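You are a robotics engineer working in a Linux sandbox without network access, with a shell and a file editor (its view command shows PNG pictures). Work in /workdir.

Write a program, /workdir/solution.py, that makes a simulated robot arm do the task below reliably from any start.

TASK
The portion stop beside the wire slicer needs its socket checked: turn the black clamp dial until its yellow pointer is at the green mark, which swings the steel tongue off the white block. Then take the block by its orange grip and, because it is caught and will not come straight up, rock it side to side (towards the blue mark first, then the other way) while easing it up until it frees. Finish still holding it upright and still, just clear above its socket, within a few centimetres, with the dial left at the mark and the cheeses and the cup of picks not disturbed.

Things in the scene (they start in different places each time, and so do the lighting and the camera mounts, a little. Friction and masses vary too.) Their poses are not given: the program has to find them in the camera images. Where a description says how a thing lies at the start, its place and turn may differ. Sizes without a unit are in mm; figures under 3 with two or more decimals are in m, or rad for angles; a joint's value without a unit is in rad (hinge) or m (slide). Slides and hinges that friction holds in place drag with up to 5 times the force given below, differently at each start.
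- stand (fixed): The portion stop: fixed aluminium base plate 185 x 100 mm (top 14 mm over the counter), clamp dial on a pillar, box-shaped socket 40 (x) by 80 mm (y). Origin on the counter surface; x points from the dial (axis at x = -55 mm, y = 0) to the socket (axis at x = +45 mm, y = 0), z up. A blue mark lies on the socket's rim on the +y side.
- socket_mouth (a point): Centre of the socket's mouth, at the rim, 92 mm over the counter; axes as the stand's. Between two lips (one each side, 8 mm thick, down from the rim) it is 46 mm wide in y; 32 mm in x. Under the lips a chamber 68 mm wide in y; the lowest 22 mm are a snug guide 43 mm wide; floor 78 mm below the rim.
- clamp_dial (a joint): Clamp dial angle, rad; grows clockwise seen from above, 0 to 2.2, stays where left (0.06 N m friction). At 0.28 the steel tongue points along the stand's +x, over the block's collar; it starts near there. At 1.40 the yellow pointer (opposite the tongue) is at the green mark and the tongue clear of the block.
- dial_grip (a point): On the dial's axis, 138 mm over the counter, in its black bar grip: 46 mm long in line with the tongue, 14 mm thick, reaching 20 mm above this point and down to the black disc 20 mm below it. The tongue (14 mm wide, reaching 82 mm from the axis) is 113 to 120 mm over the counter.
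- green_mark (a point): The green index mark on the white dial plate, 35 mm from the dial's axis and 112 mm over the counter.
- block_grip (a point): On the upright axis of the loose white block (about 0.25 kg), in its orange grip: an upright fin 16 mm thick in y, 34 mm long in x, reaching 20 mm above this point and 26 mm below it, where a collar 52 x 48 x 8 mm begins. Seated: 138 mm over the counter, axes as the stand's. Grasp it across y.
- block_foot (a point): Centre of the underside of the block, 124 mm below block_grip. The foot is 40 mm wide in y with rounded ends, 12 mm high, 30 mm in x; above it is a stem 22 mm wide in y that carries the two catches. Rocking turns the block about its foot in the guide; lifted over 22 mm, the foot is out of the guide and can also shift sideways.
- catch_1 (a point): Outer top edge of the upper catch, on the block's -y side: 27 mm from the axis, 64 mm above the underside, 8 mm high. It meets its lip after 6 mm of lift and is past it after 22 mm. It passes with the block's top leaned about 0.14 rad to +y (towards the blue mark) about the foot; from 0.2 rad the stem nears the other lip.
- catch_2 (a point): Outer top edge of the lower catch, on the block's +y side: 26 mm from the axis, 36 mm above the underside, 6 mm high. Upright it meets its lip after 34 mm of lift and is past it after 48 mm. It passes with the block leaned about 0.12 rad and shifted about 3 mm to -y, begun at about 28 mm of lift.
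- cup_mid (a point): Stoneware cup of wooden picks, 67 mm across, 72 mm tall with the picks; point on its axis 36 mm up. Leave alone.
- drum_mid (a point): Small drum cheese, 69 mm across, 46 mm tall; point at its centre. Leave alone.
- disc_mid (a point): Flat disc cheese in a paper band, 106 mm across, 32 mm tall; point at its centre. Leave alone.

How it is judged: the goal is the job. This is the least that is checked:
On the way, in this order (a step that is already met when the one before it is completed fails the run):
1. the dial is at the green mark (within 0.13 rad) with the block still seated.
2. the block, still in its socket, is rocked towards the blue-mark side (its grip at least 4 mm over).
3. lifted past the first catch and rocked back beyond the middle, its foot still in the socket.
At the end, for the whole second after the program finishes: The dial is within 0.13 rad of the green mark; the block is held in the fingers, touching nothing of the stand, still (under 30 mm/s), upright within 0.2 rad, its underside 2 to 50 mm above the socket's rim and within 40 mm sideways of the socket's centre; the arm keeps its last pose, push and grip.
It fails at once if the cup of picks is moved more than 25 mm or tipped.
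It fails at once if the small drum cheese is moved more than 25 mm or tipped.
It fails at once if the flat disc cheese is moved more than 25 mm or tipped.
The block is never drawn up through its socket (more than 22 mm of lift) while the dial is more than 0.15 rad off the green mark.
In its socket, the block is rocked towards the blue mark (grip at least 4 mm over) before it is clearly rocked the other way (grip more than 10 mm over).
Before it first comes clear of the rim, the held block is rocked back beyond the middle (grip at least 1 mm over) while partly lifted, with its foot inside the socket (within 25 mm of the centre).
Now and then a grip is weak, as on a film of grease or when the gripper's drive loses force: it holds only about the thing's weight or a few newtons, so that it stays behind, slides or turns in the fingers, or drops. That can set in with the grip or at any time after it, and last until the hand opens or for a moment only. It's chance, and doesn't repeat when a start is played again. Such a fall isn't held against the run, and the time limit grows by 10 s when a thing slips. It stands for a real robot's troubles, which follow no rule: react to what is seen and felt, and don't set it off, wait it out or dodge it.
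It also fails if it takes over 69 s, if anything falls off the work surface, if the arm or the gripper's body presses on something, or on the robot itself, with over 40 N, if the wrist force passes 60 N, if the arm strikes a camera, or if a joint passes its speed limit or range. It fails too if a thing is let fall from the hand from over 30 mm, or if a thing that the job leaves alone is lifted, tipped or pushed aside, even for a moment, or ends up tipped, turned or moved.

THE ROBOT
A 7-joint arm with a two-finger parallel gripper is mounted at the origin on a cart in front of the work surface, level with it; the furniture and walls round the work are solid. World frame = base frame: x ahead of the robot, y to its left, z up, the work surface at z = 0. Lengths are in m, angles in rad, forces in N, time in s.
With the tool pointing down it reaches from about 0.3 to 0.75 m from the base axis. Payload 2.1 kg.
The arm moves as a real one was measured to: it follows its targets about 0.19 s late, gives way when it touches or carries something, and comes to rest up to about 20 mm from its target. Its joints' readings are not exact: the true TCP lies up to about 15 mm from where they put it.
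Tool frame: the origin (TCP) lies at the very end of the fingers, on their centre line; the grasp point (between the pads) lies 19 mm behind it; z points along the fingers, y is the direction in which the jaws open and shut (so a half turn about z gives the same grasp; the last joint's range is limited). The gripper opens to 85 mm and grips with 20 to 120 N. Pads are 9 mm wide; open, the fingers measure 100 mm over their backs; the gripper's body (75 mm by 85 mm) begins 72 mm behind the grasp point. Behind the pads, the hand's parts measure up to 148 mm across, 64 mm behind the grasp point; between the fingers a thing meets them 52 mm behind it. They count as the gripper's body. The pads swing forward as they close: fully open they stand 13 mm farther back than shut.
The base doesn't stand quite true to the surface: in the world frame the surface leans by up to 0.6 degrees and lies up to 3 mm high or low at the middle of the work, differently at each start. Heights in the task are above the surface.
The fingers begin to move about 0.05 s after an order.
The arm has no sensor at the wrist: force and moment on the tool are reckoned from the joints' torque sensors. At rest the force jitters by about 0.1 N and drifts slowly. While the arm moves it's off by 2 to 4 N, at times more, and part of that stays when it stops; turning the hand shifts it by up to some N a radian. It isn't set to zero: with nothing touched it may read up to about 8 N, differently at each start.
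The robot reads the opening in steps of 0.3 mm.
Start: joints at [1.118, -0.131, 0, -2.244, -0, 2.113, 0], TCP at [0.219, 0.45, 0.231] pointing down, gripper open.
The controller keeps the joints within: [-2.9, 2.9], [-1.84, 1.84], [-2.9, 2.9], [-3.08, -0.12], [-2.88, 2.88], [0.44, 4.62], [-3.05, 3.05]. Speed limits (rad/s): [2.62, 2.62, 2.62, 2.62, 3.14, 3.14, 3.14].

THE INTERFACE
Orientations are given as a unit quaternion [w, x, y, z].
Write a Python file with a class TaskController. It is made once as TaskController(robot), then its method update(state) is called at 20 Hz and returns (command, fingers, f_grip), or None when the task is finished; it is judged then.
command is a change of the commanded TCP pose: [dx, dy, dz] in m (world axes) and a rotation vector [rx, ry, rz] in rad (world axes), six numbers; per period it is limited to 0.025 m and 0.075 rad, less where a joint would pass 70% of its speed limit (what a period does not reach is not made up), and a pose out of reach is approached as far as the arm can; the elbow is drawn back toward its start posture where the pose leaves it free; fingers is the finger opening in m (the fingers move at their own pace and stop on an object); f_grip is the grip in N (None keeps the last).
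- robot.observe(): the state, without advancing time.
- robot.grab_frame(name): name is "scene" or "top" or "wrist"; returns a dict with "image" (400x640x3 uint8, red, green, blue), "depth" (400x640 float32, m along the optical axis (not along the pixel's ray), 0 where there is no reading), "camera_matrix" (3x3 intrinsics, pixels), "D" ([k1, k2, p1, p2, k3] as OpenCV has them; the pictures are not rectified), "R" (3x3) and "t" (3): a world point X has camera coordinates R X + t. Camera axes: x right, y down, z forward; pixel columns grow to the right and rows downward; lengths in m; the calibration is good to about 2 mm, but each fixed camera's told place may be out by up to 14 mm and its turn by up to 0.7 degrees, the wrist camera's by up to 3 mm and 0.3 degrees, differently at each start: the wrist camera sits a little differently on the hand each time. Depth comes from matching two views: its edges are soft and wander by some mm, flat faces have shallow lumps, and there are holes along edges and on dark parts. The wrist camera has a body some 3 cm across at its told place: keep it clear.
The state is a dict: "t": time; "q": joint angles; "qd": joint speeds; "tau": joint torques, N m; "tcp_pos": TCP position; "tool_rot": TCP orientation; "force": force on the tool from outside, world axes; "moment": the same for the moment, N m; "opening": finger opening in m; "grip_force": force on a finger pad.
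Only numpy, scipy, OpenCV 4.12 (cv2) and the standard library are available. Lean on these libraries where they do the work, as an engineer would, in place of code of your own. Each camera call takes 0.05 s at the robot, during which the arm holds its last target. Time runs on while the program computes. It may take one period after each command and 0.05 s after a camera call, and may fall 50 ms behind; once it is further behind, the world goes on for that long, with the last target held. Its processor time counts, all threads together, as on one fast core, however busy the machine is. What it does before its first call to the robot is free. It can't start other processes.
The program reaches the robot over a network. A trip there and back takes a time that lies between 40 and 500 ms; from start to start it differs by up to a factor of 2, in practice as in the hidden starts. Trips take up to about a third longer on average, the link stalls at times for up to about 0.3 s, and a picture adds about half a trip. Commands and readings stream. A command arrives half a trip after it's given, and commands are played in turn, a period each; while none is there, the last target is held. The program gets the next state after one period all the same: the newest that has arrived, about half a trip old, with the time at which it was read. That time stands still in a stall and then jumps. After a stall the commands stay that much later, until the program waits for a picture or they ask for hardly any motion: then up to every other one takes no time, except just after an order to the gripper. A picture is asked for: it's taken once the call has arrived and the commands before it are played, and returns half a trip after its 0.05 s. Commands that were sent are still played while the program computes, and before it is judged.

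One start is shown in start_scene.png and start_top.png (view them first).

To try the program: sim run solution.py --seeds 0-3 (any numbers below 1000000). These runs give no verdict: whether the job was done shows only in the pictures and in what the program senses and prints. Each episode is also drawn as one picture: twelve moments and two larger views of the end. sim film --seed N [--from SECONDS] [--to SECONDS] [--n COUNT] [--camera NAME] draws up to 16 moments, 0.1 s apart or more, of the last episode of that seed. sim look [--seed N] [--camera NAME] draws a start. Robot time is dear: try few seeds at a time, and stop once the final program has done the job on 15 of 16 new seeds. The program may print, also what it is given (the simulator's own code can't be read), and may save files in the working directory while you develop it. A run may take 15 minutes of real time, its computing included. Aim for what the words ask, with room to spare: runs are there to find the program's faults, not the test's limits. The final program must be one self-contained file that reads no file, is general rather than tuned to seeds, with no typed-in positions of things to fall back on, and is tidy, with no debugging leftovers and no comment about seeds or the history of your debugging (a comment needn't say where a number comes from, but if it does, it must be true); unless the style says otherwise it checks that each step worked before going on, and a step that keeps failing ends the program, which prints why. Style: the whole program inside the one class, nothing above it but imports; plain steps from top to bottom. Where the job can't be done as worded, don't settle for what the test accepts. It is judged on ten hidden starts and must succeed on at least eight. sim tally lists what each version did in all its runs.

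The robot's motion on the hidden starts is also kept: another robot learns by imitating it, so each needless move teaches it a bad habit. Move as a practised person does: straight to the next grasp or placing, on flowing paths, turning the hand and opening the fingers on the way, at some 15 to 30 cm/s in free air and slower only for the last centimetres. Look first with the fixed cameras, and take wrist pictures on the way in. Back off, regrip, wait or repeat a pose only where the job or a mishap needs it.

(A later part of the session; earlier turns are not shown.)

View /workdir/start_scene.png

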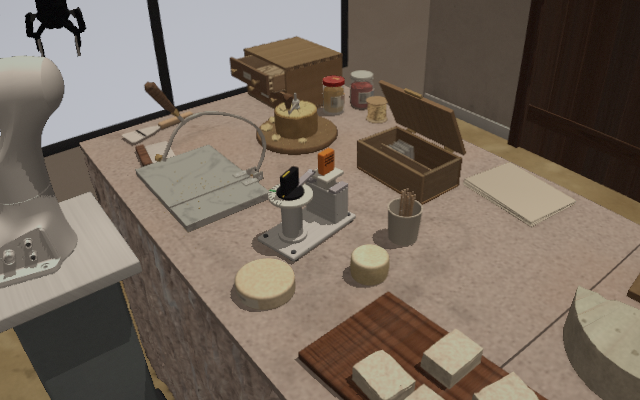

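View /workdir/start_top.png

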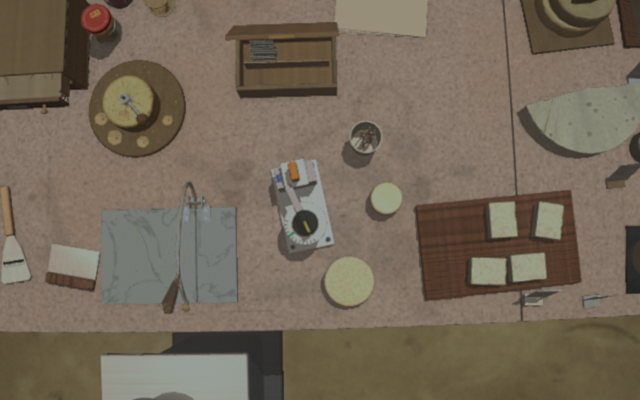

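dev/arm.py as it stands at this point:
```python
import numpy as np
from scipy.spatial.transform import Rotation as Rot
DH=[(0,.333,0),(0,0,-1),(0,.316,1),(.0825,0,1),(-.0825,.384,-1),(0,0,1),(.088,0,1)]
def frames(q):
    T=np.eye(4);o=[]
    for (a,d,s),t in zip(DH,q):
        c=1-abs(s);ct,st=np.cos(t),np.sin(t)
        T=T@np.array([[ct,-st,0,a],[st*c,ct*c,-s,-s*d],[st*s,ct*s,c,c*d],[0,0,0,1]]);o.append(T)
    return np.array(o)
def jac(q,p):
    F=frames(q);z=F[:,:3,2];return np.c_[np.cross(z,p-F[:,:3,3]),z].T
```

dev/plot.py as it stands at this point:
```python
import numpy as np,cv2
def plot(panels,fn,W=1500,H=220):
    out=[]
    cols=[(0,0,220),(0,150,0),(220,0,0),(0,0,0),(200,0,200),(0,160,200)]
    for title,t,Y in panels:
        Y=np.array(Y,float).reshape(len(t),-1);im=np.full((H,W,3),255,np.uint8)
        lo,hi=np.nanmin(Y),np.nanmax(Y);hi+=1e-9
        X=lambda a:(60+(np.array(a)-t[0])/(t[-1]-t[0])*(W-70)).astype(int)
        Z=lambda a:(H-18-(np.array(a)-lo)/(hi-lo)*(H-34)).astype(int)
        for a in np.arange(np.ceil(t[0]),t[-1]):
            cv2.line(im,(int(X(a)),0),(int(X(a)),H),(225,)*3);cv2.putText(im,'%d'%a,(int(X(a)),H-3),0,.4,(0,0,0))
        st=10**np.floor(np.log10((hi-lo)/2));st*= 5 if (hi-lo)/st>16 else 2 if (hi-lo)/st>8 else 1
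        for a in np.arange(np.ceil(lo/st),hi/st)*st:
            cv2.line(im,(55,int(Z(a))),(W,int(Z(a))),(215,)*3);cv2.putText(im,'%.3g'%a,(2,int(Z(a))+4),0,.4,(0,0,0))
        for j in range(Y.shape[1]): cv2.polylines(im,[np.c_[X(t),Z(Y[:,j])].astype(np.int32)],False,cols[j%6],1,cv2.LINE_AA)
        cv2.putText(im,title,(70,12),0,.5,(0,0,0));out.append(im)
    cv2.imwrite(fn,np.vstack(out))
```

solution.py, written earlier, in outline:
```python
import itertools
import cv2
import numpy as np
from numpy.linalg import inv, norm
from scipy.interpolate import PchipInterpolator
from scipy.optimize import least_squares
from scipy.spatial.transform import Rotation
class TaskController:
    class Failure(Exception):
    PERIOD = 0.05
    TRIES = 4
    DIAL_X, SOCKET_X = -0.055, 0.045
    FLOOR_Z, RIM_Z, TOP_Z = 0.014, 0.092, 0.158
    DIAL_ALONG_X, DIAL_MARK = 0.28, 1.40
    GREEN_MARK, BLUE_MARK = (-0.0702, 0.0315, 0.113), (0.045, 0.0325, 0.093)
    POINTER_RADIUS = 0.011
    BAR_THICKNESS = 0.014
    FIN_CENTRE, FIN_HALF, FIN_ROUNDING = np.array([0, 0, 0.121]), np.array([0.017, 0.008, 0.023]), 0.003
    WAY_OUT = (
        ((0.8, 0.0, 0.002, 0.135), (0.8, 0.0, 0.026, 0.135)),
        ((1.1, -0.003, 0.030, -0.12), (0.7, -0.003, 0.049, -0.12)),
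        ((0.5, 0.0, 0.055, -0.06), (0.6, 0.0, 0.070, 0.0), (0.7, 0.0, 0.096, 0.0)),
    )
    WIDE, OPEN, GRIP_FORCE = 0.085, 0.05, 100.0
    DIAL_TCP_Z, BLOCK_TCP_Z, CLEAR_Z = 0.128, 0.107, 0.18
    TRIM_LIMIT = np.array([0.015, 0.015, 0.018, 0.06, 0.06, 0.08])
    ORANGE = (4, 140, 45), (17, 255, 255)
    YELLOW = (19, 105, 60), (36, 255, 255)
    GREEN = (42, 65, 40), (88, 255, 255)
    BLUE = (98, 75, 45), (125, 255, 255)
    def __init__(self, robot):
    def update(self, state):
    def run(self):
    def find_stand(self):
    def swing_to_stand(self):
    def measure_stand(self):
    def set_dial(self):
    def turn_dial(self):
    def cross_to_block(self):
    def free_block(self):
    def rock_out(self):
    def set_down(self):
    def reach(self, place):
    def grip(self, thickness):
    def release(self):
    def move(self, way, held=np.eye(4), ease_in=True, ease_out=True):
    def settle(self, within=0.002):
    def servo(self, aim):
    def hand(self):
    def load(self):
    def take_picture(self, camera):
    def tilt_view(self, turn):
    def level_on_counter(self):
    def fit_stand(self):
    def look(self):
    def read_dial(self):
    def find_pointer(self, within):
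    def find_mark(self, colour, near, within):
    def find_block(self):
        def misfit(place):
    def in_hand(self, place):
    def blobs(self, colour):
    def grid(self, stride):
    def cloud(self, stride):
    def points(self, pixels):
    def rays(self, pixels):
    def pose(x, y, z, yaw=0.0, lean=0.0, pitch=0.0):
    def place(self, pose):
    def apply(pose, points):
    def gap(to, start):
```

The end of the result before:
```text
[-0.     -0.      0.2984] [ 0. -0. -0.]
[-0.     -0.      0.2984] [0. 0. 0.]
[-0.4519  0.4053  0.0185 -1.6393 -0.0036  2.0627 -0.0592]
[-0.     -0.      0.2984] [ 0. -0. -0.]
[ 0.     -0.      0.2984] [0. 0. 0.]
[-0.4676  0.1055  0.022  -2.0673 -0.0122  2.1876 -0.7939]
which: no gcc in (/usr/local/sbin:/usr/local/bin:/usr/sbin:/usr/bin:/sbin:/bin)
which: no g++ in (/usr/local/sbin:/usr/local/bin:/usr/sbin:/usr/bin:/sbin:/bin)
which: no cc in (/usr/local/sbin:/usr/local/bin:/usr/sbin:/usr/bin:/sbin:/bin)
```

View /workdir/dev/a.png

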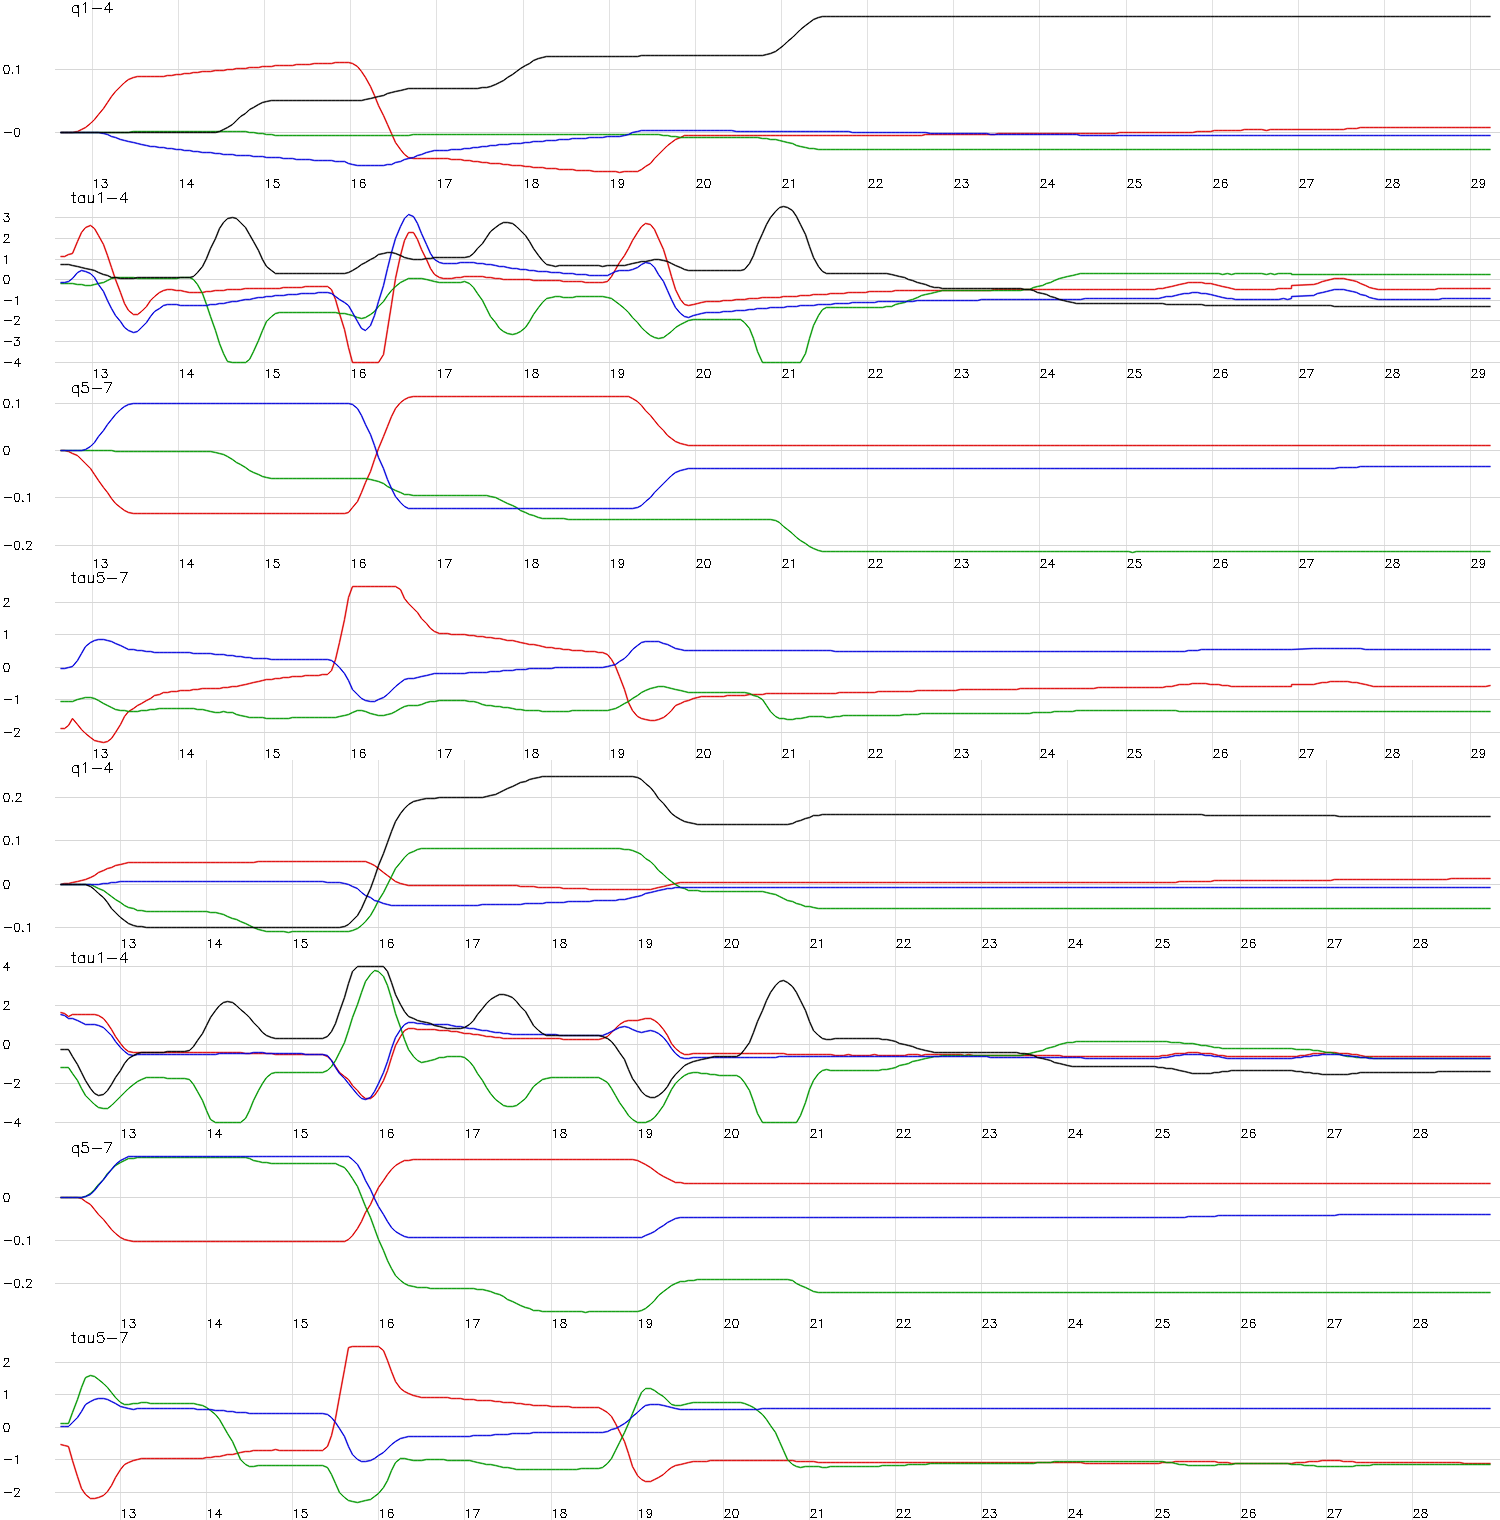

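```bash
cd /workdir; cat >> dev/arm.py <<'E'
MS=[4.97,.65,3.23,3.59,1.23,1.67,.74,1.15];CM=[(0,0,-.05),(0,-.03,0),(.028,.039,-.067),(-.053,.104,.027),(-.012,.041,-.038),(.06,-.014,-.01),(.01,0,.06),(0,0,.17)]
def mass(q):
    F=frames(q);M=np.zeros((7,7))
    for i,(m,c) in enumerate(zip(MS,CM)):
        i=min(i,6);J=jac(q,F[i,:3,:3]@c+F[i,:3,3]);J[:,i+1:]=0
        M+=m*J[:3].T@J[:3]+m*.004*J[3:].T@J[3:]
    return M
Q0=np.array([1.118,-.131,0,-2.244,0,2.113,0])
def fk(q):
    T=frames(q)[-1];return T[:3,3]+.2984*T[:3,2],Rot.from_matrix(T[:3,:3])
def ik(q,p,R,pull):
    for it in range(3):
        a,B=fk(q);J=jac(q,a);Ji=np.linalg.pinv(J)
        q=q+Ji@np.r_[p-a,(R*B.inv()).as_rotvec()]+(it==0)*pull*(np.eye(7)-Ji@J)@(Q0-q)
    return q
E
cat > dev/fit.py <<'E'
import pickle,numpy as np,sys
sys.path.insert(0,'dev');from arm import *;from plot import plot
from scipy.optimize import least_squares
np.set_printoptions(precision=3,suppress=True,linewidth=170)
D=[];dt=.0125
for k in (0,1):
    log,fr=pickle.load(open(f'dev/ex1_{k}.pkl','rb'))
    t=np.array([l[0]['t'] for l in log]);q=np.array([l[0]['q'] for l in log])
    p0,R0=fk(Q0);dp=p0-log[0][0]['tcp_pos'];dR=Rot.from_quat(log[0][0]['tool_rot'],scalar_first=True).inv()*R0
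    best=None
    for mode in (0,1):
      for pull in (.01,.02,.05,.1,.2,.4):
        x=Q0;qt=[]
        for l in log:
            if mode:
                J=jac(x,fk(x)[0]);x=x+pull*(np.eye(7)-np.linalg.pinv(J)@J)[:,2]*(0-x[2])
            x=ik(x,l[1]+dp,Rot.from_quat(l[2])*dR,pull*(1-mode));qt.append(x)
        e=np.abs(np.array(qt)[:-6,2]-q[6:,2]).mean();print(k,mode,pull,round(e,4))
        if best is None or e<best[0]:best=e,np.array(qt)
    D.append(dict(t=t,q=q,qt=best[1],tc=np.r_[t[1:]-.05,t[-1]],J=np.array([jac(x,fk(x)[0]) for x in q]),J0=np.array([jac(x,frames(x)[-1][:3,3]) for x in q]),M=np.array([mass(x) for x in q])))
x0=np.r_[np.log([40,30,50,25,35,25,10, 400,15, 4,6,5,5,3,2,1, 37,2, .5,1,.5,1,.8,.5,.4, .3,.3,.3,.3,.1,.1,.1]),np.zeros(14),.36,.1,.06]
sig=np.r_[[.15]*7,.3,.3,[.5]*9,[1]*14,[.5]*14,.5,.1,.1]
def sim(X,k):
    d=D[k];P=np.exp(X[:,:32]);B=len(X);q=np.tile(d['q'][0],(B,1));v=q*0;out=[];I=np.eye(7);T=np.arange(0,d['t'][-1]+dt,dt);last=-1
    tt=np.stack([d['tc'],d['tc']+.049],1).ravel();tt=np.maximum.accumulate(tt);qq=np.stack([np.r_[[Q0],d['qt'][:-1]],d['qt']],1).reshape(-1,7)
    QT=np.stack([np.interp(T[:,None]-X[:,47+k],tt,qq[:,j]) for j in range(7)],-1);f=q*0
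    for n,t in enumerate(T):
        i=min(np.searchsorted(d['t'],t),len(d['t'])-1)
        if i!=last:
            last=i;J=d['J0'][i]+X[:,46,None,None]*(d['J'][i]-d['J0'][i]);A=J[:,:3].transpose(0,2,1)@J[:,:3];C=J[0,3:].T@J[0,3:]
            K=P[:,:7,None]*I+P[:,7,None,None]*A+P[:,8,None,None]*C;Dm=P[:,9:16,None]*I+P[:,16,None,None]*A+P[:,17,None,None]*C
            M=d['M'][i]+P[:,25:32,None]*I;W=np.linalg.inv(M/dt+Dm)
        v=(W@(M@v[...,None]/dt+K@(QT[n]-q)[...,None]+(X[:,32+7*k:39+7*k]+f)[...,None]))[...,0]
        for it in range(2):
            for j in range(7):
                g=np.clip(f[:,j]-v[:,j]/W[:,j,j],-P[:,18+j],P[:,18+j]);v+=W[:,j]*(g-f[:,j])[:,None];f[:,j]=g
        out.append(q);q=q+v*dt
    out=np.array(out);u=d['t']/dt;i=np.minimum(u.astype(int),len(out)-2);w=(u-i)[:,None,None]
    e=out[i]*(1-w)+out[i+1]*w-d['q'][:,None]
    return np.einsum('tij,tbj->bti',d['J'],e)*[1e3,1e3,1e3,200,200,200]
def res(X):
    return np.hstack([(sim(X,k)*np.where(D[k]['t']<4.2,.2,1)[:,None])[:,::2].reshape(len(X),-1) for k in (0,1)]+[(X-x0)/sig*2])
def ja(x):
    h=sig*.01;r=res(np.vstack([x,x+np.diag(h)]));return ((r[1:]-r[0])/h[:,None]).T
r=least_squares(lambda x:res(x[None])[0],x0,ja,x_scale=sig,loss='soft_l1',max_nfev=30);x=r.x;P=np.exp(x[:32])
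print('K',P[:9],'\nD',P[9:18],'\nf',P[18:25],'\narm',P[25:],'\nbias',x[32:46],x[46:]);np.save('dev/model.npy',x)
plot([('res',D[k]['t'],np.clip(sim(x[None],k)[0],-6,6)) for k in (0,1)],'dev/a.png')
print([sim(x[None],k)[0][90:].std(0) for k in (0,1)])
E
time OMP_NUM_THREADS=1 python3 dev/fit.py
```

```text
0 0 0.01 0.5257
0 0 0.02 0.5138
0 0 0.05 0.5062
0 0 0.1 0.5037
0 0 0.2 0.5024
0 0 0.4 0.5018
0 1 0.01 0.1842
0 1 0.02 0.0658
0 1 0.05 0.0294
0 1 0.1 0.0583
0 1 0.2 0.0734
0 1 0.4 0.081
1 0 0.01 0.6844
1 0 0.02 0.6614
1 0 0.05 0.6477
1 0 0.1 0.6437
1 0 0.2 0.6419
1 0 0.4 0.641
1 1 0.01 0.2745
1 1 0.02 0.1082
1 1 0.05 0.0202
1 1 0.1 0.0586
1 1 0.2 0.0801
1 1 0.4 0.0908
K [ 42.833  30.553  35.576  24.564  35.448  24.856   9.635 348.353  13.555] 
D [ 6.346  6.581  4.823  5.191  3.741  2.448  1.036 37.612  1.943] 
f [0.632 1.123 0.359 0.861 0.701 0.741 0.414] 
arm [0.17  0.321 0.19  0.145 0.072 0.063 0.062] 
bias [ 0.032  2.012  0.357 -0.618 -0.332 -0.034 -0.073  0.101  1.843  0.049 -0.624 -0.109 -0.097 -0.09 ] [0.414 0.136 0.101]
[array([0.293, 0.548, 0.274, 0.364, 0.225, 0.266]), array([0.242, 0.468, 0.234, 0.124, 0.099, 0.115])]

real	0m30.088s
user	0m29.931s
sys	0m0.122s
```

```bash
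cd /workdir; cat > dev/tune.py <<'E'
import numpy as np,sys
sys.path[:0]=['dev','.'];from arm import *;from plot import plot
from solution import TaskController as T
from scipy.interpolate import PchipInterpolator as Pc
from multiprocessing import Pool
np.set_printoptions(precision=1,suppress=True,linewidth=170)
X=np.load('dev/model.npy');P=np.exp(X[:32])
def seq(stand):
    A=[];tag=[];cur=[np.array([-.055,.04,.235,0,0,0])]
    def mv(way,name,off=0,hold=0):
        ts=np.cumsum([0]+[w[0] for w in way]);ps=[cur[0]]+[np.pad(w[1],(0,6-len(w[1]))) for w in way];c=Pc(np.r_[-1,ts,ts[-1]+1],ps[:1]+ps+ps[-1:]);cur[0]=ps[-1]
        for t in np.r_[np.arange(.05,ts[-1]+.01,.05),[ts[-1]]*hold]:A.append(stand@T.pose(*c(t))@T.pose(0,0,off));tag.append(name)
    mv([(.5,(-.055,0,.18)),(.75,(-.055,0,.128))],'r1',hold=12);mv([(1.4,(-.055,0,.128,-1.12))],'turn',hold=14)
    mv([(.4,(-.051,0,.172,-.95)),(.35,(0,0,.19,-.47)),(.5,(.045,0,.18))],'x',hold=3);mv([(.8,(.045,0,.122))],'r2',hold=14)
    cur[0]=np.array([.045,0,.014,0,0,0])
    for i,leg in enumerate((((0.8,0,.002,.135),(.8,0,.026,.135)),((1.2,-.003,.030,-.12),(.7,-.002,.049,-.12)),((.7,0,.055,-.05),(.7,0,.07,0),(.7,0,.096,0)))):
        mv([(s,(.045,y,.014+z,0,l)) for s,y,z,l in leg],'L%d'%i,.108,3 if i<2 else 14)
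    return A,tag
FR=np.array([.63,1.1,.36,.86,.7,.74,.41]);KQ=np.array([43,31,36,25,35,25,10.]);DQ=np.array([6.3,6.6,4.8,5.2,3.7,2.4,1.])
def run(a):
    (ff,v0,ki,kp,ke,keep,mi,vis),case=a;rng=np.random.default_rng(case)
    stand=T.pose(rng.uniform(.45,.57),rng.uniform(-.33,-.25),0,rng.uniform(-.5,.5));A,tag=seq(stand)
    flip=Rot.from_euler('x',np.pi);tool=lambda H:(H[:3,3],Rot.from_matrix(H[:3,:3])*flip)
    q=np.array([-.5,.1,0,-2,0,2.1,0])
    for i in range(30):J=jac(q,fk(q)[0]);q=ik(q-(np.eye(7)-np.linalg.pinv(J)@J)[:,2]*q[2],*tool(A[0]),0)
    qt=q.copy();v=q*0;f=q*0;fr=P[18:25]*rng.uniform(.85,1.15,7);bias=rng.normal(0,1,7)*[.15,.5,.15,.2,.15,.08,.08];nd=int(rng.integers(8,14));QT=[qt]*nd
    target=A[0];trim=np.zeros(6);s=np.zeros(7);lag=nd*.0125+.13-vis*.11;E=[];vprev=np.zeros(7);H=[]
    for i,aim in enumerate(A):
        p,R=fk(q);hand=T.pose(*p);hand[:3,:3]=(R*flip).as_matrix();J=jac(q,p);Jk=jac(q,p-R.apply([0,0,.175]));Ji=np.linalg.pinv(J)
        u=max(i-lag/.05-.5,0);k=int(u);due=T.shifted(A[k],T.gap(A[k+1],A[k])*(u-k));e=T.gap(due,hand)
        off=T.pose(0,0,-.108*(tag[i][0]=='L'));g=T.gap(hand@off,due@off);E.append(np.r_[g[:3]@stand[:3,:3],g[3:]@stand[:3,:3]]*1e3);H.append((np.linalg.inv(stand)@hand@off)[:3,3])
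        uw=T.gap(aim,due);e/=1+(np.linalg.norm(uw[:3])/.025)**2+(np.linalg.norm(uw[3:])/.15)**2
        trim+=ki*.05*e;qd=Ji@T.gap(aim,A[max(i-1,0)])/.05
        s=np.clip(keep*s+(qd+ke*Ji@e)/v0,-1,1);Kc=np.diag(KQ)+Jk.T@np.diag([350]*3+[13.5]*3)@Jk;M=mass(q)+np.diag(P[25:])
        w=2.5*(tag[i][0]=='L');Dm=np.diag(P[9:16])+Jk.T@np.diag([P[16]]*3+[P[17]]*3)@Jk
        Jw=jac(q,p-R.apply([0,0,.28]))[:3]
        tau=ff*FR*s+J[2]*w+mi*(5*Jw.T@Jw+np.diag([.3,.5,.3,.2,.07,.07,.06]))@(qd-vprev)/.05+vis*Dm@qd;vprev=qd
        target=T.shifted(aim,trim+kp*e+J@np.linalg.solve(Kc,tau))
        Jt=jac(qt,fk(qt)[0]);qn=ik(qt-.05*(np.eye(7)-np.linalg.pinv(Jt)@Jt)[:,2]*qt[2],*tool(target),0)
        QT+=[qt+(qn-qt)*(j+1)/4 for j in range(4)];qt=qn
        K=np.diag(P[:7])+Jk.T@np.diag([P[7]]*3+[P[8]]*3)@Jk;W=np.linalg.inv(M/.0125+Dm)
        for n in range(4):
            v=W@(M@v/.0125+K@(QT.pop(0)-q)+bias+f-J[2]*w*(H[-1][2]>.014))
            for it in range(2):
                for j in range(7):g=min(max(f[j]-v[j]/W[j,j],-fr[j]),fr[j]);v+=W[j]*(g-f[j]);f[j]=g
            q=q+v*.0125
    E=np.array(E);tag=np.array(tag);H=np.array(H);m=(tag=='L2')&(H[:,2]>.07)&(H[:,2]<.08)
    return E,[np.linalg.norm(E[tag=='r1'][-6,:3]),np.linalg.norm(E[tag=='r2'][-8,:3]),abs(E[tag=='x'][:,:3]).max()]+[abs(E[tag==n][:,j]).max() for n in('L0','L1') for j in(0,1,2)]+[abs(H[m,1]).max()]
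if __name__=='__main__':
  print('ff,v0,ki,kp,ke,keep,mi,vis | r1 r2 cross L0xyz L1xyz footy')
  with Pool(4) as p:
    for prm in eval(sys.argv[1]):
        r=p.map(run,[(prm,c) for c in range(12)]);m=np.array([x[1] for x in r]);print(prm,m.mean(0),m.max(0),m.mean().round(2))
  plot([('err',np.arange(len(x[0]))*.05,x[0][:,:3]) for x in r[:5]],'dev/a.png')
E
time OMP_NUM_THREADS=1 python3 dev/tune.py "[(0,.02,2.2,.4,0,0,0,0),(0,.02,0,0,0,0,0,0),(1,.02,0,0,0,0,0,0),(1,.02,1,0,0,0,0,0),(1,.02,1,.3,0,0,0,0),(1,.02,1,.3,0,0,.5,0),(1,.02,1,.3,0,0,1,1),(1,.05,1,.3,0,.7,.5,0),(1,.05,1,.3,0,1,.5,0),(1,.1,1,.3,0,1,.5,0),(1,.05,1,.3,1,.7,.5,0),(1,.05,1,.3,1,.7,0,0),(1,.02,1,.3,2,0,.5,0),(.85,.02,1,.3,2,0,.5,0),(1,.02,1,.3,2,0,1,1)]"
```

```bash
cd /workdir; cat > dev/vis.py <<'E'
import pickle,numpy as np,cv2,sys,itertools
sys.path[:0]=['dev','.']
from solution import TaskController as T
from numpy.linalg import inv
np.set_printoptions(precision=1,suppress=True,linewidth=190)
ims=[]
for n in sys.argv[1:]:
    log,fr=pickle.load(open(f'dev/logs/{n}.pkl','rb'));row=[]
    for i,f in enumerate(fr):
        if not i: continue
        c=T(None);c.view=f['view'];c.state=f['state'];c.level=fr[-1]['level'];c.stand=fr[2]['stand'];c.grasp=f['grasp'];o=[]
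        for col,m in((c.GREEN,c.GREEN_MARK),(c.BLUE,c.BLUE_MARK)):
            g=c.find_mark(col,m,.012)
            o+=[None] if g is None else [(g.mean(0)-m)*1e3,np.sort(cv2.minAreaRect(np.float32(g[:,:2]*1e3))[1])]
        p=c.find_pointer(.02)
        if p: mid,al=p;al=al*np.sign(al@(mid-(-.055,0,0)));o.append((mid-.011*al-(-.055,0,.158))*1e3)
        print(n,i,*o)
        if i in(1,3,4):
            b=c.find_mark(c.BLUE,c.BLUE_MARK,.012);b=c.find_block();print('   blk',(b-(.045,0,.014,0,0,0))*1e3)
            cam=inv(c.view['pose'])@c.stand@c.pose(*b);C=np.array(list(itertools.product((-1,1),repeat=3)))
            im=c.view['image'].copy();mk=cv2.inRange(c.view['hsv'],*c.ORANGE)
            pr=lambda X:cv2.projectPoints(c.apply(cam,X),np.zeros(3),np.zeros(3),c.view['camera_matrix'],c.view['D'])[0][:,0]
            u,v=(pr(c.FIN_CENTRE[None])[0]-(45,70)).astype(int)
            im=cv2.resize(im[v:v+140,u:u+90],None,fx=6,fy=6,interpolation=0);mk=cv2.resize(mk[v:v+140,u:u+90],None,fx=6,fy=6,interpolation=0)
            cv2.drawContours(im,cv2.findContours(mk,1,1)[0],-1,(0,255,0))
            for X in (C*c.FIN_HALF+c.FIN_CENTRE,C*(.026,.024,0)+(0,0,.098)):
              uv=((pr(X)-(u,v)+.5)*6).astype(int)
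              for a in range(8):
                for d in(1,2,4):cv2.line(im,tuple(map(int,uv[a])),tuple(map(int,uv[a^d])),(0,255,255))
            row.append(im)
    ims.append(np.hstack(row))
cv2.imwrite('dev/b.png',np.vstack(ims)[...,::-1])
E
python3 dev/vis.py a_4316 a_4772
```

View /workdir/dev/b.png

```text
ff,v0,ki,kp,ke,keep,mi,vis | r1 r2 cross L0xyz L1xyz footy
(0, 0.02, 2.2, 0.4, 0, 0, 0, 0) [ 1.7  4.1 12.7  3.9  4.6  3.4  6.3  4.8  6.3  0. ] [ 3.8  5.  16.1  6.1  5.3  4.2  8.9  6.6  7.8  0. ] 4.77
(0, 0.02, 0, 0, 0, 0, 0, 0) [ 4.5  3.9 12.2  8.4  5.5  4.9  8.9  6.5  6.   0. ] [ 6.1  5.3 14.3 13.2  8.1  6.8 13.3 10.1  7.4  0. ] 6.09
(1, 0.02, 0, 0, 0, 0, 0, 0) [2.  3.1 8.  2.9 4.8 2.7 3.9 4.6 2.6 0. ] [ 4.6  5.1 10.4  8.   9.8  4.4  7.8  7.   3.6  0. ] 3.47
(1, 0.02, 1, 0, 0, 0, 0, 0) [1.5 2.6 8.  2.3 6.3 2.5 4.5 4.7 2.2 0. ] [ 4.1  3.4 11.3  3.3  7.1  3.1  7.5  6.6  3.1  0. ] 3.46
(1, 0.02, 1, 0.3, 0, 0, 0, 0) [1.2 3.5 7.9 2.3 5.7 2.9 3.9 4.1 2.1 0. ] [ 3.   4.  10.1  3.2  6.5  3.7  6.4  5.5  2.9  0. ] 3.36
(1, 0.02, 1, 0.3, 0, 0, 0.5, 0) [1.7 2.  8.9 2.5 4.4 1.9 4.  3.6 2.1 0. ] [ 3.1  2.7 10.1  3.2  5.7  2.4  6.9  5.3  2.7  0. ] 3.11
(1, 0.02, 1, 0.3, 0, 0, 1, 1) [1.5 1.8 7.4 1.8 1.9 3.9 1.8 2.3 2.2 0. ] [3.2 2.6 9.3 2.6 2.5 4.7 3.6 3.3 2.6 0. ] 2.47
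(1, 0.05, 1, 0.3, 0, 0.7, 0.5, 0) [1.2 2.1 8.  2.2 4.1 2.3 3.7 3.1 1.8 0. ] [ 2.9  2.5 10.4  2.8  5.3  3.2  6.   4.5  2.6  0. ] 2.84
(1, 0.05, 1, 0.3, 0, 1, 0.5, 0) [2.2 1.9 8.  2.5 3.  3.3 3.6 2.6 2.  0. ] [ 3.3  2.4 10.3  3.4  5.   4.1  5.7  4.5  2.3  0. ] 2.9
(1, 0.1, 1, 0.3, 0, 1, 0.5, 0) [2.3 1.9 8.  2.9 2.9 2.9 3.6 2.6 2.3 0. ] [ 3.5  2.7 10.3  3.8  4.3  4.   5.4  4.2  3.5  0. ] 2.94
(1, 0.05, 1, 0.3, 1, 0.7, 0.5, 0) [1.1 1.8 7.7 2.4 3.3 2.2 3.5 2.9 1.8 0. ] [2.3 2.2 9.6 3.4 4.9 2.9 5.9 4.8 2.5 0. ] 2.67
(1, 0.05, 1, 0.3, 1, 0.7, 0, 0) [1.4 3.7 7.8 2.1 4.5 1.8 3.6 3.8 2.1 0. ] [2.7 4.1 9.6 2.8 5.1 2.5 5.9 5.5 2.8 0. ] 3.09
(1, 0.02, 1, 0.3, 2, 0, 0.5, 0) [1.5 1.3 8.6 2.7 3.5 2.  3.6 2.9 1.9 0. ] [ 2.2  1.9 10.4  3.8  5.   2.9  6.   4.6  2.6  0. ] 2.82
(0.85, 0.02, 1, 0.3, 2, 0, 0.5, 0) [1.6 1.4 9.6 3.1 3.8 2.9 4.2 3.1 2.5 0. ] [ 2.3  1.9 11.7  4.6  5.5  3.9  6.8  4.5  3.3  0. ] 3.22
(1, 0.02, 1, 0.3, 2, 0, 1, 1) [1.3 1.7 7.4 1.8 1.8 2.9 1.8 2.2 1.9 0. ] [2.8 2.3 8.9 2.6 2.6 4.3 2.8 3.  2.3 0. ] 2.27

real	0m29.213s
user	1m52.445s
sys	0m0.148s
```

```text
a_4316 1 [-0.4  0.2 -1. ] [ 4.5 12.3] [ 0.2 -0.  -0.1] [ 6.9 14.7] [ 0.2 -0.2  1.1]
   blk [  1.9  -6.1   0.9  -5.3  37.9 -10.8]
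a_4316 2 [-0.3 -0.9 -0.3] [ 4.8 12.5] [-0.  -0.4 -0.7] [ 8.  15.9] [ 0.3 -1.9  1.1]
a_4316 3 [-1.  -1.   0.3] [ 4.7 12. ] [-0.9 -0.8  1.2] [ 7.7 15.6] [-0.8 -1.8  2.3]
   blk [  2.2  -6.5   1.5  -4.6  35.  -19.4]
a_4316 4 None [-0.6  0.9  1.1] [ 7.8 15.6]
   blk [  2.7  -3.6   2.3 -16.4  37.6 -34.1]
a_4316 5 [-0.4  0.6  0.4] [ 5. 13.] [0.  1.6 1.9] [ 6.  15.3] [-0.3 -0.3  2.3]
a_4316 6 [-3.9  1.3 -0.9] [5.  7.4] [-2.2 -1.9 -0.2] [ 7.7 15.6] [-2.  -2.6  1.4]
a_4316 7 [-0.9 -1.4  0.7] [ 4.6 11.9] [-3.1  1.4  6.7] [ 2.2 14.8] [-0.8 -2.3  2.3]
a_4772 1 [ 0.   0.2 -0.8] [ 5.  13.5] [-0.2 -0.   0. ] [ 7.8 15.4] [ 0.1 -0.2  0.8]
   blk [  1.6  -4.5   0.7  -1.7  21.2 -16.6]
a_4772 2 [-2.4  0.6  0.1] [ 4.8 12.2] [-2.8  1.3  0.3] [ 7.5 15.5] [-1.9 -0.5  1.3]
a_4772 3 [-0.8  0.1 -0. ] [ 4.9 12.9] [-0.9  0.   0.6] [ 6.7 14.6] [-0.4 -1.3  1.6]
   blk [  3.4  -5.2   0.6  -6.8  30.2 -31.1]
a_4772 4 [ 0.1  0.3 -0.3] [ 5.1 13. ] [0.1 0.7 0.5] [ 7.3 15.5]
   blk [  8.5  -3.9   1.4 -13.7  18.1 -67.9]
a_4772 5 [ 1.5  1.  -0.5] [ 4.9 12.9] [1.5 3.7 2.2] [ 2.7 14.5] [ 1.6 -0.3  1.3]
a_4772 6 [-3.4  1.2 -0.8] [4.8 7.6] [-2.6 -1.2 -0.5] [ 6.8 14.2] [-1.9 -2.4  0.8]
a_4772 7 [-0.8 -0.4 -0.1] [ 5.1 12.6] [-1.6  0.7  4.1] [ 3.4 14.1] [-0.5 -1.7  1.5]
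```

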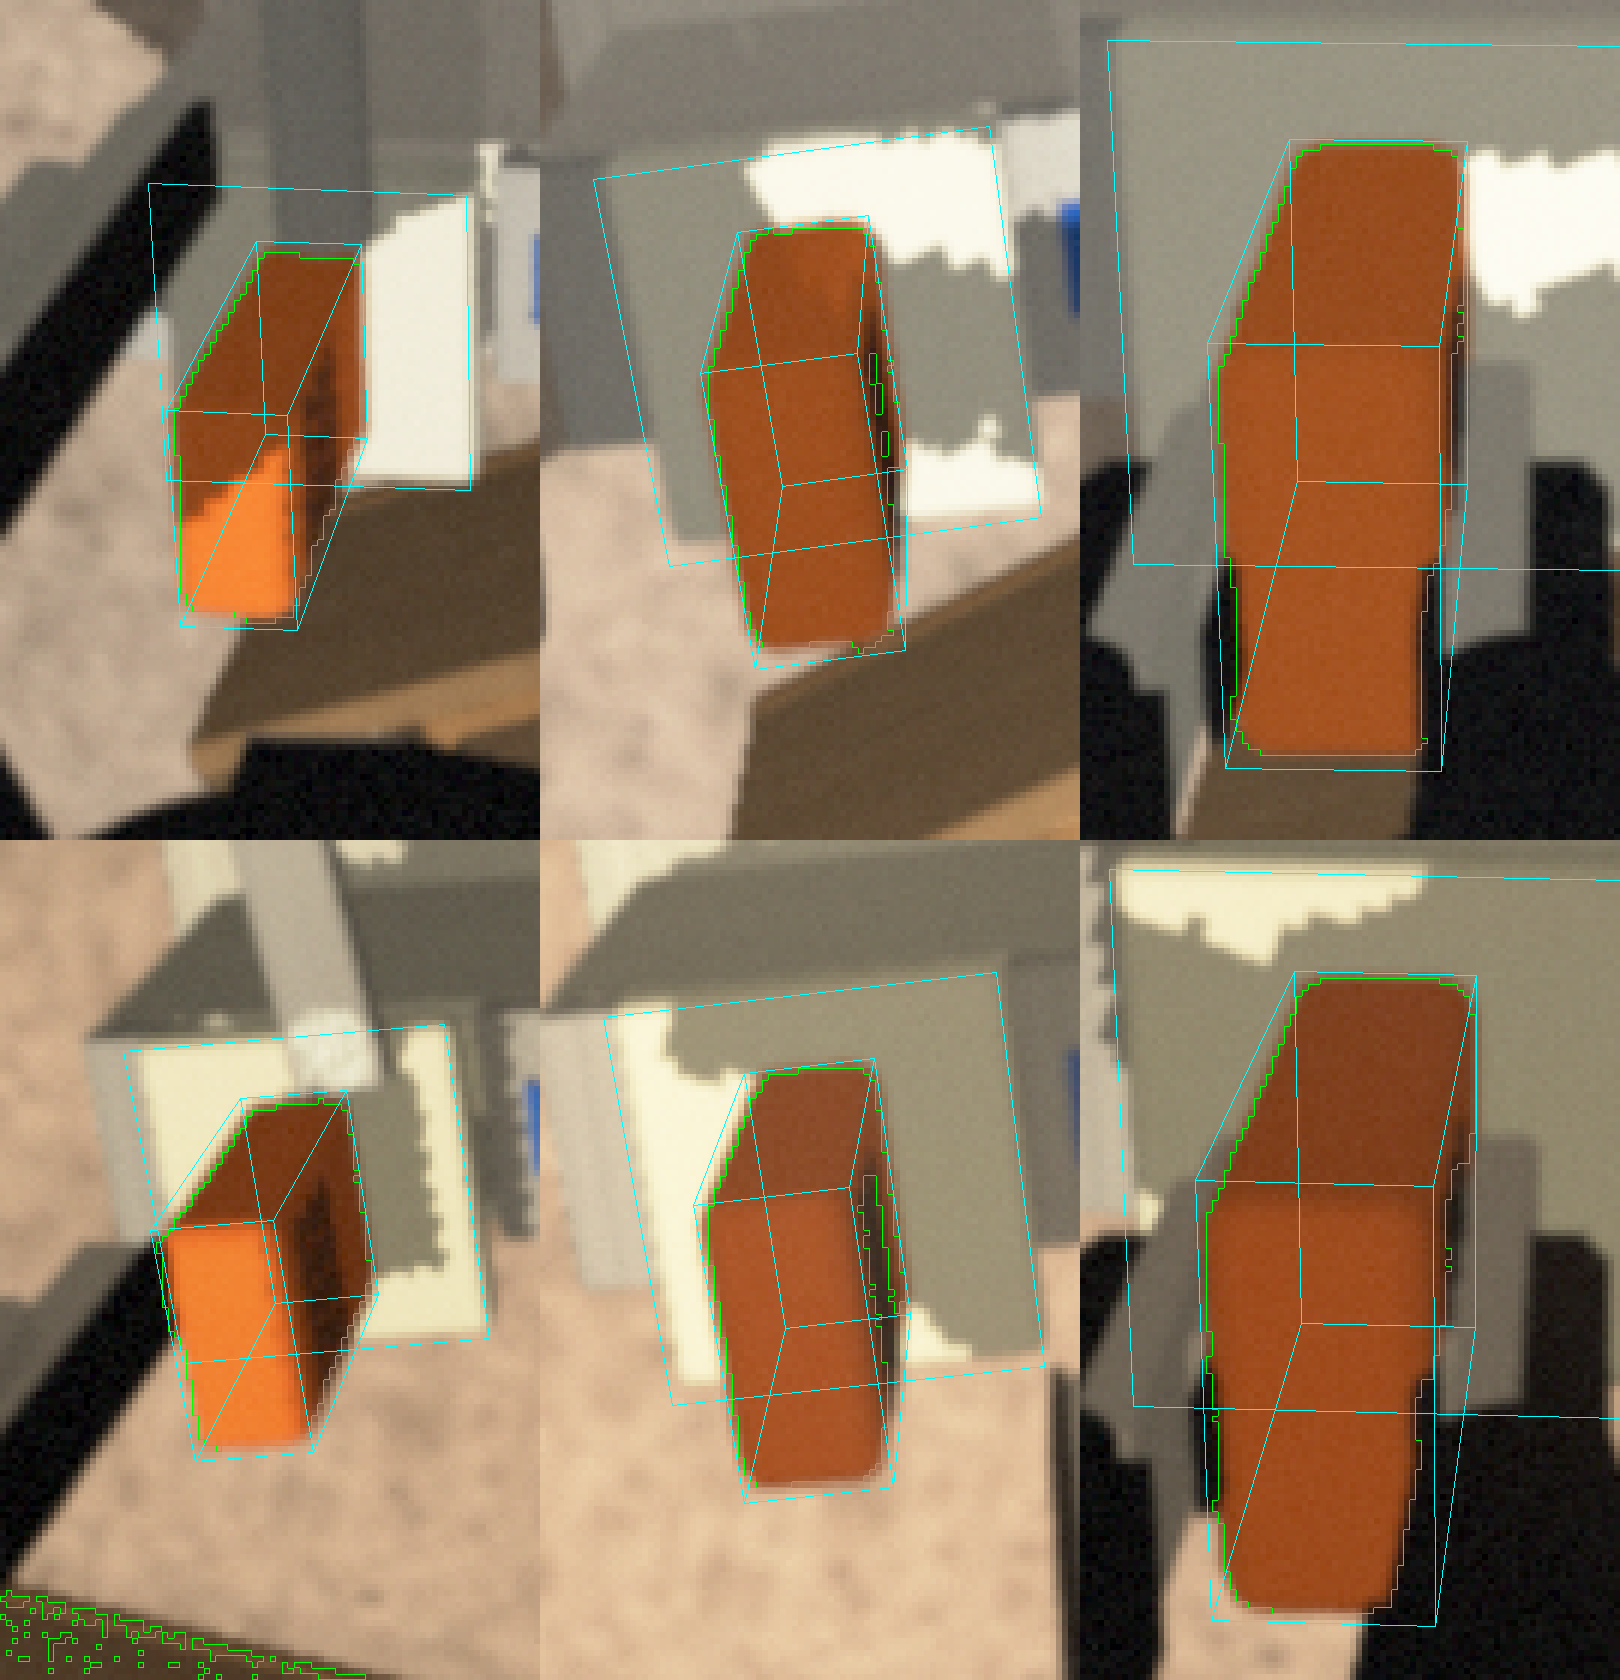

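```bash
cd /workdir; python3 - <<'E'
s=open('dev/tune.py').read()
s=s.replace("(ff,v0,ki,kp,ke,keep,mi,vis),case=a","(ff,v0,ki,kp,ke,keep,mi,vis,al),case=a")
s=s.replace("    flip=Rot","    for i in range(1,len(A)):A[i]=T.shifted(A[i-1],al*T.gap(A[i],A[i-1]))\n    flip=Rot")
s=s.replace("abs(H[m,1]).max()","1e3*abs(H[m,1]).max()").replace("lag=nd*.0125+.13-vis*.11","lag=nd*.0125+.11-vis*.11+rng.uniform(-.02,.02)")
open('dev/tune.py','w').write(s)
E
OMP_NUM_THREADS=1 python3 dev/tune.py "[(0,.02,2.2,.4,0,0,0,0,1),(1,.02,1,.3,2,0,1,1,1),(1,.02,1,.3,2,0,1,1,.4),(1,.02,1,.3,2,0,0,1,.4),(1,.02,1,.3,1,0,1,1,.4),(1,.02,1,.3,0,0,1,1,.4),(1,.02,1,0,2,0,1,1,.4),(1,.02,.6,.3,2,0,1,1,.4),(1,.02,1.5,.3,2,0,1,1,.4),(1,.04,1,.3,2,0,1,1,.4),(1,.01,1,.3,1,0,1,1,.4),(1,.05,1,.3,1,.7,1,1,.4),(1,.04,1,.3,1,.5,1,1,.4),(1,.02,1,.6,1,0,1,1,.4),(1,.02,1,.3,1,0,.7,1,.4),(1,.02,1,.3,1,0,1,1,.4)]"
```

View /workdir/dev/a.png

```text
ff,v0,ki,kp,ke,keep,mi,vis | r1 r2 cross L0xyz L1xyz footy
(0, 0.02, 2.2, 0.4, 0, 0, 0, 0, 1) [ 2.4  5.6 14.3  4.3  4.8  3.8  6.1  4.9  6.2  4.2] [ 4.5  7.2 16.1  6.6  5.5  5.3  8.   7.3  7.3  5.7] 5.65
(1, 0.02, 1, 0.3, 2, 0, 1, 1, 1) [2.  2.4 9.4 1.7 1.8 2.4 1.9 2.2 2.2 0.8] [ 3.5  3.4 12.4  2.5  2.3  3.9  2.7  2.9  2.8  1.7] 2.67
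(1, 0.02, 1, 0.3, 2, 0, 1, 1, 0.4) [1.4 2.4 7.3 1.6 1.6 2.4 1.5 2.1 2.2 0.6] [ 3.1  3.3 10.3  2.4  2.2  3.2  2.7  3.2  3.   1.6] 2.32
(1, 0.02, 1, 0.3, 2, 0, 0, 1, 0.4) [ 2.7  6.9 13.4  1.8  4.5  3.2  2.   4.4  4.1  1.7] [ 4.1  8.2 15.8  2.5  4.8  4.1  2.9  5.1  4.6  3. ] 4.47
(1, 0.02, 1, 0.3, 1, 0, 1, 1, 0.4) [1.5 2.4 7.3 1.7 1.7 2.9 1.6 2.2 2.4 0.6] [ 3.2  3.4 10.3  2.6  2.3  3.5  3.1  3.3  3.3  1.6] 2.44
(1, 0.02, 1, 0.3, 0, 0, 1, 1, 0.4) [1.5 2.4 7.4 1.9 2.1 3.2 1.8 2.5 2.5 0.7] [ 3.4  3.4 10.5  2.8  3.   4.3  3.4  3.5  3.6  1.7] 2.6
(1, 0.02, 1, 0, 2, 0, 1, 1, 0.4) [1.9 2.  8.1 1.6 1.5 2.4 1.6 1.8 2.4 0.6] [ 4.2  2.5 11.7  2.1  1.9  3.   2.7  2.6  3.3  2.1] 2.4
(1, 0.02, 0.6, 0.3, 2, 0, 1, 1, 0.4) [1.6 2.3 6.9 1.6 1.6 2.2 1.6 2.  2.1 0.7] [3.5 3.  9.7 2.3 2.1 2.9 2.5 3.  3.  1.7] 2.25
(1, 0.02, 1.5, 0.3, 2, 0, 1, 1, 0.4) [1.2 2.8 7.6 1.7 1.7 2.5 1.5 2.2 2.5 0.6] [ 2.5  3.7 10.7  2.6  2.2  3.6  2.8  3.3  3.1  1.2] 2.43
(1, 0.04, 1, 0.3, 2, 0, 1, 1, 0.4) [1.3 2.6 7.2 1.9 2.1 2.7 1.7 2.3 2.6 0.7] [ 2.9  3.6 10.2  3.2  3.   3.7  3.4  3.   3.3  1.8] 2.52
(1, 0.01, 1, 0.3, 1, 0, 1, 1, 0.4) [1.5 2.4 7.5 1.5 1.5 2.4 1.5 2.  2.3 0.6] [ 3.2  3.3 10.4  2.3  2.3  3.5  2.3  3.2  3.2  1.3] 2.3
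(1, 0.05, 1, 0.3, 1, 0.7, 1, 1, 0.4) [1.5 2.4 7.8 2.  1.7 2.9 1.9 2.2 2.9 0.7] [ 3.1  3.4 10.5  3.3  2.4  3.9  3.3  3.1  3.8  1.6] 2.59
(1, 0.04, 1, 0.3, 1, 0.5, 1, 1, 0.4) [1.5 2.4 7.6 1.8 1.8 2.9 1.8 2.3 2.7 0.7] [ 3.2  3.5 10.4  3.1  2.4  3.4  3.4  3.2  3.6  1.7] 2.54
(1, 0.02, 1, 0.6, 1, 0, 1, 1, 0.4) [1.7 2.6 7.1 1.8 1.9 2.2 1.6 2.5 2.4 0.8] [3.2 4.1 9.3 3.  3.  3.  3.1 3.7 3.1 1.4] 2.46
(1, 0.02, 1, 0.3, 1, 0, 0.7, 1, 0.4) [1.8 3.7 9.2 1.6 2.  2.8 1.7 2.4 2.9 0.8] [ 3.3  4.6 11.   2.3  2.4  3.7  3.4  3.   3.8  1.9] 2.89
(1, 0.02, 1, 0.3, 1, 0, 1, 1, 0.4) [1.5 2.4 7.3 1.7 1.7 2.9 1.6 2.2 2.4 0.6] [ 3.2  3.4 10.3  2.6  2.3  3.5  3.1  3.3  3.3  1.6] 2.44
```

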